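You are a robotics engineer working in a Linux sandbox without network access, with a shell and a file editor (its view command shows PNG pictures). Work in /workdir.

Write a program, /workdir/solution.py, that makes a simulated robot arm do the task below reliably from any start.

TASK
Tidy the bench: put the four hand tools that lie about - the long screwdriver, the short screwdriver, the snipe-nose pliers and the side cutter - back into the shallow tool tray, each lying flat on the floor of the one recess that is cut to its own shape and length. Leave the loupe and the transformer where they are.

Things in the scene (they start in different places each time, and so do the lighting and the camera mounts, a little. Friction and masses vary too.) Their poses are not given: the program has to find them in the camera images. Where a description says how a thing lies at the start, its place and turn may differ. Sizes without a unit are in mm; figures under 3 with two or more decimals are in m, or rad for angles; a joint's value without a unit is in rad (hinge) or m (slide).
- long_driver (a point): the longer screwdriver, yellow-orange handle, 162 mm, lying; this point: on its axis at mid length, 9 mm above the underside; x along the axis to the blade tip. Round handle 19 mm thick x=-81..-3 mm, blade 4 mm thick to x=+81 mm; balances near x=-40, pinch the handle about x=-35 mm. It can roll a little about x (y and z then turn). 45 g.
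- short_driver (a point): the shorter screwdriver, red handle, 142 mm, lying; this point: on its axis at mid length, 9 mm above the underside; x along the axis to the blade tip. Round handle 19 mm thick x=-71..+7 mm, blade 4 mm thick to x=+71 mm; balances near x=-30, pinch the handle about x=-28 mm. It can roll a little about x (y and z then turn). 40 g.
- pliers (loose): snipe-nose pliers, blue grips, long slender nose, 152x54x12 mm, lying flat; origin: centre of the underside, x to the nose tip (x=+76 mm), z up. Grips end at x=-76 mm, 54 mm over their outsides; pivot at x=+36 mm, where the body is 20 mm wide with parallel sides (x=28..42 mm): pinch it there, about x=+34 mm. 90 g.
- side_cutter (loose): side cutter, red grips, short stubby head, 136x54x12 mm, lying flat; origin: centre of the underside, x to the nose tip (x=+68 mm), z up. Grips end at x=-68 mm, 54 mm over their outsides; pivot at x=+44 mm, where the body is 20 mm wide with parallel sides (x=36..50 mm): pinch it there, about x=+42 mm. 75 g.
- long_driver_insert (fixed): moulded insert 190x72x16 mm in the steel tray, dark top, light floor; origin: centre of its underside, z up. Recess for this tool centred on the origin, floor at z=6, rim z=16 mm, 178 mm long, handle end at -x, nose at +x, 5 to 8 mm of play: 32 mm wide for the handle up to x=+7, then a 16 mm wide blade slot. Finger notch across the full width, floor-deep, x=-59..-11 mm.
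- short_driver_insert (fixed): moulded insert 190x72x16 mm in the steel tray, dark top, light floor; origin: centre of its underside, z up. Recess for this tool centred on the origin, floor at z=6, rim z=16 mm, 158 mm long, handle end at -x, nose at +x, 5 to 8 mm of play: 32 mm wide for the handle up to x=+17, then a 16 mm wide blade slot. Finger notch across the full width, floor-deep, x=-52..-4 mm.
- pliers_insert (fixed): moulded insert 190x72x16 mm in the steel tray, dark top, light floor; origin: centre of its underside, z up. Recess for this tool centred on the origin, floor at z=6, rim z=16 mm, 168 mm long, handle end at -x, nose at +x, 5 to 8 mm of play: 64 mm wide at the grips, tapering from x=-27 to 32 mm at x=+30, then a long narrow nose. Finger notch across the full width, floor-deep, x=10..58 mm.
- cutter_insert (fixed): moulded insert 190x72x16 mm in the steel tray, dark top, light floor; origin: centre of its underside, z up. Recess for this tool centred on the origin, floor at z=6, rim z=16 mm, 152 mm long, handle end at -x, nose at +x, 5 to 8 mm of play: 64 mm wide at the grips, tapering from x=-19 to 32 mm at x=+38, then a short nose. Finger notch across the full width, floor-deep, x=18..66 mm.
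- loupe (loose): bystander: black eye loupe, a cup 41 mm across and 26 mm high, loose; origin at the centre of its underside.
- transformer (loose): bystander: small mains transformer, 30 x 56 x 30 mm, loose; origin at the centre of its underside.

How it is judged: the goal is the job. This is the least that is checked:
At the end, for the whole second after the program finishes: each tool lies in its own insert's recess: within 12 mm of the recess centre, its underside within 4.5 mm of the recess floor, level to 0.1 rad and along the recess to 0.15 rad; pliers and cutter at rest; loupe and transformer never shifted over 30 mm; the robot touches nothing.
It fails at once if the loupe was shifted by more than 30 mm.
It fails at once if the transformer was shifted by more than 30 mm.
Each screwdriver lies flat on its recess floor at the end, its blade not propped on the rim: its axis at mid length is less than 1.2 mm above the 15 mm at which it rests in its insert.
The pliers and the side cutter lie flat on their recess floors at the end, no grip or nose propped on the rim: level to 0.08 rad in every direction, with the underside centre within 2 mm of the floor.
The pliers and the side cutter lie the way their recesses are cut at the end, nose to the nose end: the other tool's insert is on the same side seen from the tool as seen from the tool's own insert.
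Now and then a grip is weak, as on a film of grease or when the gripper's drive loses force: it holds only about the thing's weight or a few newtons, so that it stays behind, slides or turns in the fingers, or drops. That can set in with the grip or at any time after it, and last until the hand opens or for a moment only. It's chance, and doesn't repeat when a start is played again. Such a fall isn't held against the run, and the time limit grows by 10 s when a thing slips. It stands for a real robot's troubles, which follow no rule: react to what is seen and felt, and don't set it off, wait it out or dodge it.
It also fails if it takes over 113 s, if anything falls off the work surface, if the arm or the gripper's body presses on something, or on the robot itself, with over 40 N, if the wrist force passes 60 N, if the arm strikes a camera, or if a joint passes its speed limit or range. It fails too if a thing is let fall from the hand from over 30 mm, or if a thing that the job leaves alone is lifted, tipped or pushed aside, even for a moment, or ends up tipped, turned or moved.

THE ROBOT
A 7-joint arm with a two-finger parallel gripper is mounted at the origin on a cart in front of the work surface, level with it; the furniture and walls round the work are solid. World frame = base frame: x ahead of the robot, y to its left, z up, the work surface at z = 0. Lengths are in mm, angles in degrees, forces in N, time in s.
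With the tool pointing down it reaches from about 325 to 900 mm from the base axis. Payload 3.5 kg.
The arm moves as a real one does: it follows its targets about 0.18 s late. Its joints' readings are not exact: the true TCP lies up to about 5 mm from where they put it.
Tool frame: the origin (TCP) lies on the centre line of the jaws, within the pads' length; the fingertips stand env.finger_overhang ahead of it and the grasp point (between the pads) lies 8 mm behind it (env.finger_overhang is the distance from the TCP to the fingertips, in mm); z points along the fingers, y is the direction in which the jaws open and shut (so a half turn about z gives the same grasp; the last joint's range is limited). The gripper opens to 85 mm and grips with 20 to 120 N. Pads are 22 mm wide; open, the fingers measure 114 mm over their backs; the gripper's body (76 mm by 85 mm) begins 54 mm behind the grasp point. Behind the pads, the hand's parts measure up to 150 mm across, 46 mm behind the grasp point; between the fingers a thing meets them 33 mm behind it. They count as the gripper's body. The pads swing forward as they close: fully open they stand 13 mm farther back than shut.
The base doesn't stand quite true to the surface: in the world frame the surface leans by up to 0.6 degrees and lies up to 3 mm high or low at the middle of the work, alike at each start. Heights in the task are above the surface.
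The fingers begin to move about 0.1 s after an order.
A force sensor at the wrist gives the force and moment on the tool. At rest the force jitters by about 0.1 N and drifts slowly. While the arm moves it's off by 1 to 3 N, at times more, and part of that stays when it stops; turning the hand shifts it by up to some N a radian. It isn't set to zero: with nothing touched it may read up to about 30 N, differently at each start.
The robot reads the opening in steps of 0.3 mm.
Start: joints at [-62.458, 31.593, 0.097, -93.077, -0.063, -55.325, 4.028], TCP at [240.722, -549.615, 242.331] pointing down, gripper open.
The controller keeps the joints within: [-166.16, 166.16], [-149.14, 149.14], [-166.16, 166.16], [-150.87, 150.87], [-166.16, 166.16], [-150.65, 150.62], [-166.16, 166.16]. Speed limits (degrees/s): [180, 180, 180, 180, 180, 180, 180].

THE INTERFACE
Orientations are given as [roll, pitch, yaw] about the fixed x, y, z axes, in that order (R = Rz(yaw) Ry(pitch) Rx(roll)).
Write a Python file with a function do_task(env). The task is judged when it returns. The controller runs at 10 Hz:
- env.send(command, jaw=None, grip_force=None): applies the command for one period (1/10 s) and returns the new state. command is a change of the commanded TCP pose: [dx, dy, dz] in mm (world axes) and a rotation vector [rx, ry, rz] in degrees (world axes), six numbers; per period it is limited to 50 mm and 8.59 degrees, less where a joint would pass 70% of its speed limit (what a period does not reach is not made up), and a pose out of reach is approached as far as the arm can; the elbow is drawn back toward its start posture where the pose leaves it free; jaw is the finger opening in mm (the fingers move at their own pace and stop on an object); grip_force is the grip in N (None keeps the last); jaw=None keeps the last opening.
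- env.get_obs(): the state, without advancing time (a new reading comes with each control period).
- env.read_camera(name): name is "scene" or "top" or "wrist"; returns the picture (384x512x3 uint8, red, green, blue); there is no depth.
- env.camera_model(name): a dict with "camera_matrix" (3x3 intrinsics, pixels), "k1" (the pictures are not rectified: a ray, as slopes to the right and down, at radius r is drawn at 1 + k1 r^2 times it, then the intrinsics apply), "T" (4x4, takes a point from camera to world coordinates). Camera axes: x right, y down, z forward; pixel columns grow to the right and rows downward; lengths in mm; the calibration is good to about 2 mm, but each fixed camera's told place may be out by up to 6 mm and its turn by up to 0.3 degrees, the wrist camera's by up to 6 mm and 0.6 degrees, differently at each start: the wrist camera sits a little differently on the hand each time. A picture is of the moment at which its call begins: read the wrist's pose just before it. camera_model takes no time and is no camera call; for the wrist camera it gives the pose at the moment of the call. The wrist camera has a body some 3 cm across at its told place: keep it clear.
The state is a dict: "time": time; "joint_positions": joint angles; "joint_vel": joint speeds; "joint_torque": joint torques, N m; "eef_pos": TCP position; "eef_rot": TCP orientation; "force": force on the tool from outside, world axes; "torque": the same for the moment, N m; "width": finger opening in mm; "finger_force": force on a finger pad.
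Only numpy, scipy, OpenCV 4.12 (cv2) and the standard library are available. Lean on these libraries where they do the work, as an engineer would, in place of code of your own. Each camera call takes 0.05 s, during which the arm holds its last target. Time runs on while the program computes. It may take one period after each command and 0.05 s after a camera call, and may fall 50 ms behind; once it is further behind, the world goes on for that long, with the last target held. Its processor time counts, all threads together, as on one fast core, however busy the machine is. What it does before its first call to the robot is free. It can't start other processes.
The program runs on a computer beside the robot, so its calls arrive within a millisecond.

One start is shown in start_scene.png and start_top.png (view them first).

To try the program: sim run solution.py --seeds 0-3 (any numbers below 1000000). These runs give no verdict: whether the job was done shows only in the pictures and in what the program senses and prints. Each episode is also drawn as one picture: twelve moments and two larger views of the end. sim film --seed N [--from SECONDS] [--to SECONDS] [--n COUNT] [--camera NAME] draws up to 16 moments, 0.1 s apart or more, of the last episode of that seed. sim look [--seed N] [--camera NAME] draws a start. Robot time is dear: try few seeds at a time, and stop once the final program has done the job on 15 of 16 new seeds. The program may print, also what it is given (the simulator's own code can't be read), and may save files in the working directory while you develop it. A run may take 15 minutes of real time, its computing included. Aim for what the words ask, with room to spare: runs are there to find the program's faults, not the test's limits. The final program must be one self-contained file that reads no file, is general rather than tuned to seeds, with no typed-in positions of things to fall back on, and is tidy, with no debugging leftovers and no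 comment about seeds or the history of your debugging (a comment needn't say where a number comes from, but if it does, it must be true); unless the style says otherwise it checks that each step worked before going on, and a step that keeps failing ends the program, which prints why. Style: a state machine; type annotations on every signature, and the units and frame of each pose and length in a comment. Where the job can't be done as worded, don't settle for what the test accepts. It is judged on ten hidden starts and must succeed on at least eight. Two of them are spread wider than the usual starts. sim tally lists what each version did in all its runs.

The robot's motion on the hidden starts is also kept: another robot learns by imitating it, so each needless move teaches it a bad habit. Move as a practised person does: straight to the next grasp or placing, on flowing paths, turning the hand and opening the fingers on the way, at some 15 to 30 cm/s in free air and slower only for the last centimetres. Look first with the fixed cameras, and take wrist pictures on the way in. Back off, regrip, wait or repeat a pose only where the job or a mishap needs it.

View /workdir/start_scene.png

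View /workdir/start_top.png

```bash
cd /workdir; ls -la; sim --help; sim run --help; sim film --help; sim look --help; nproc; python3 -V
```

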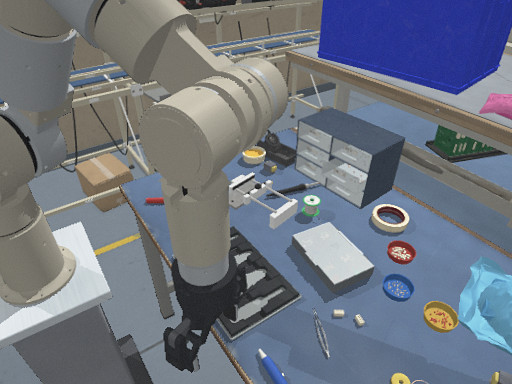

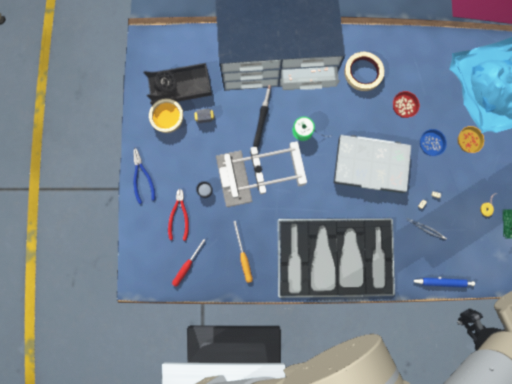

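```text
total 548
drwxr-xr-x  3 agent agent   4096 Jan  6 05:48 .
drwxr-xr-x 23 root  root    4096 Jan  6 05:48 ..
drwxr-xr-x  2 agent agent   4096 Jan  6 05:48 pics
-rw-r--r--  1 agent agent 326061 Jan  1  1970 start_scene.png
-rw-r--r--  1 agent agent 221144 Jan  1  1970 start_top.png
usage: sim [-h] {run,look,film,tally} ...

positional arguments:
  {run,look,film,tally}

options:
  -h, --help            show this help message and exit
usage: sim run [-h] [--seeds SEEDS] [--film] program

positional arguments:
  program

options:
  -h, --help     show this help message and exit
  --seeds SEEDS
  --film
usage: sim film [-h] [--seed SEED] [--from START] [--to STOP] [--n N]
                [--camera CAMERA]

options:
  -h, --help       show this help message and exit
  --seed SEED
  --from START
  --to STOP
  --n N
  --camera CAMERA
usage: sim look [-h] [--seed SEED] [--camera CAMERA]

options:
  -h, --help       show this help message and exit
  --seed SEED
  --camera CAMERA
4
Python 3.13.15
```

```bash
cd /workdir; ls pics; for s in 0 1 2 3 4 5; do sim look --seed $s --camera top; done; sim look --seed 0 --camera wrist; sim tally; python3 -c "import cv2,scipy,numpy;print(cv2.__version__,scipy.__version__,numpy.__version__)"; python3 -c "import matplotlib"; ls pics
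```

```text
picture: /workdir/pics/look_1.png
picture: /workdir/pics/look_2.png
picture: /workdir/pics/look_3.png
picture: /workdir/pics/look_4.png
picture: /workdir/pics/look_5.png
picture: /workdir/pics/look_6.png
picture: /workdir/pics/look_7.png
no runs yet
4.12.0 1.16.1 2.3.5
look_1.png
look_2.png
look_3.png
look_4.png
look_5.png
look_6.png
look_7.png
Traceback (most recent call last):
  File "<string>", line 1, in <module>
    import matplotlib
ModuleNotFoundError: No module named 'matplotlib'
```

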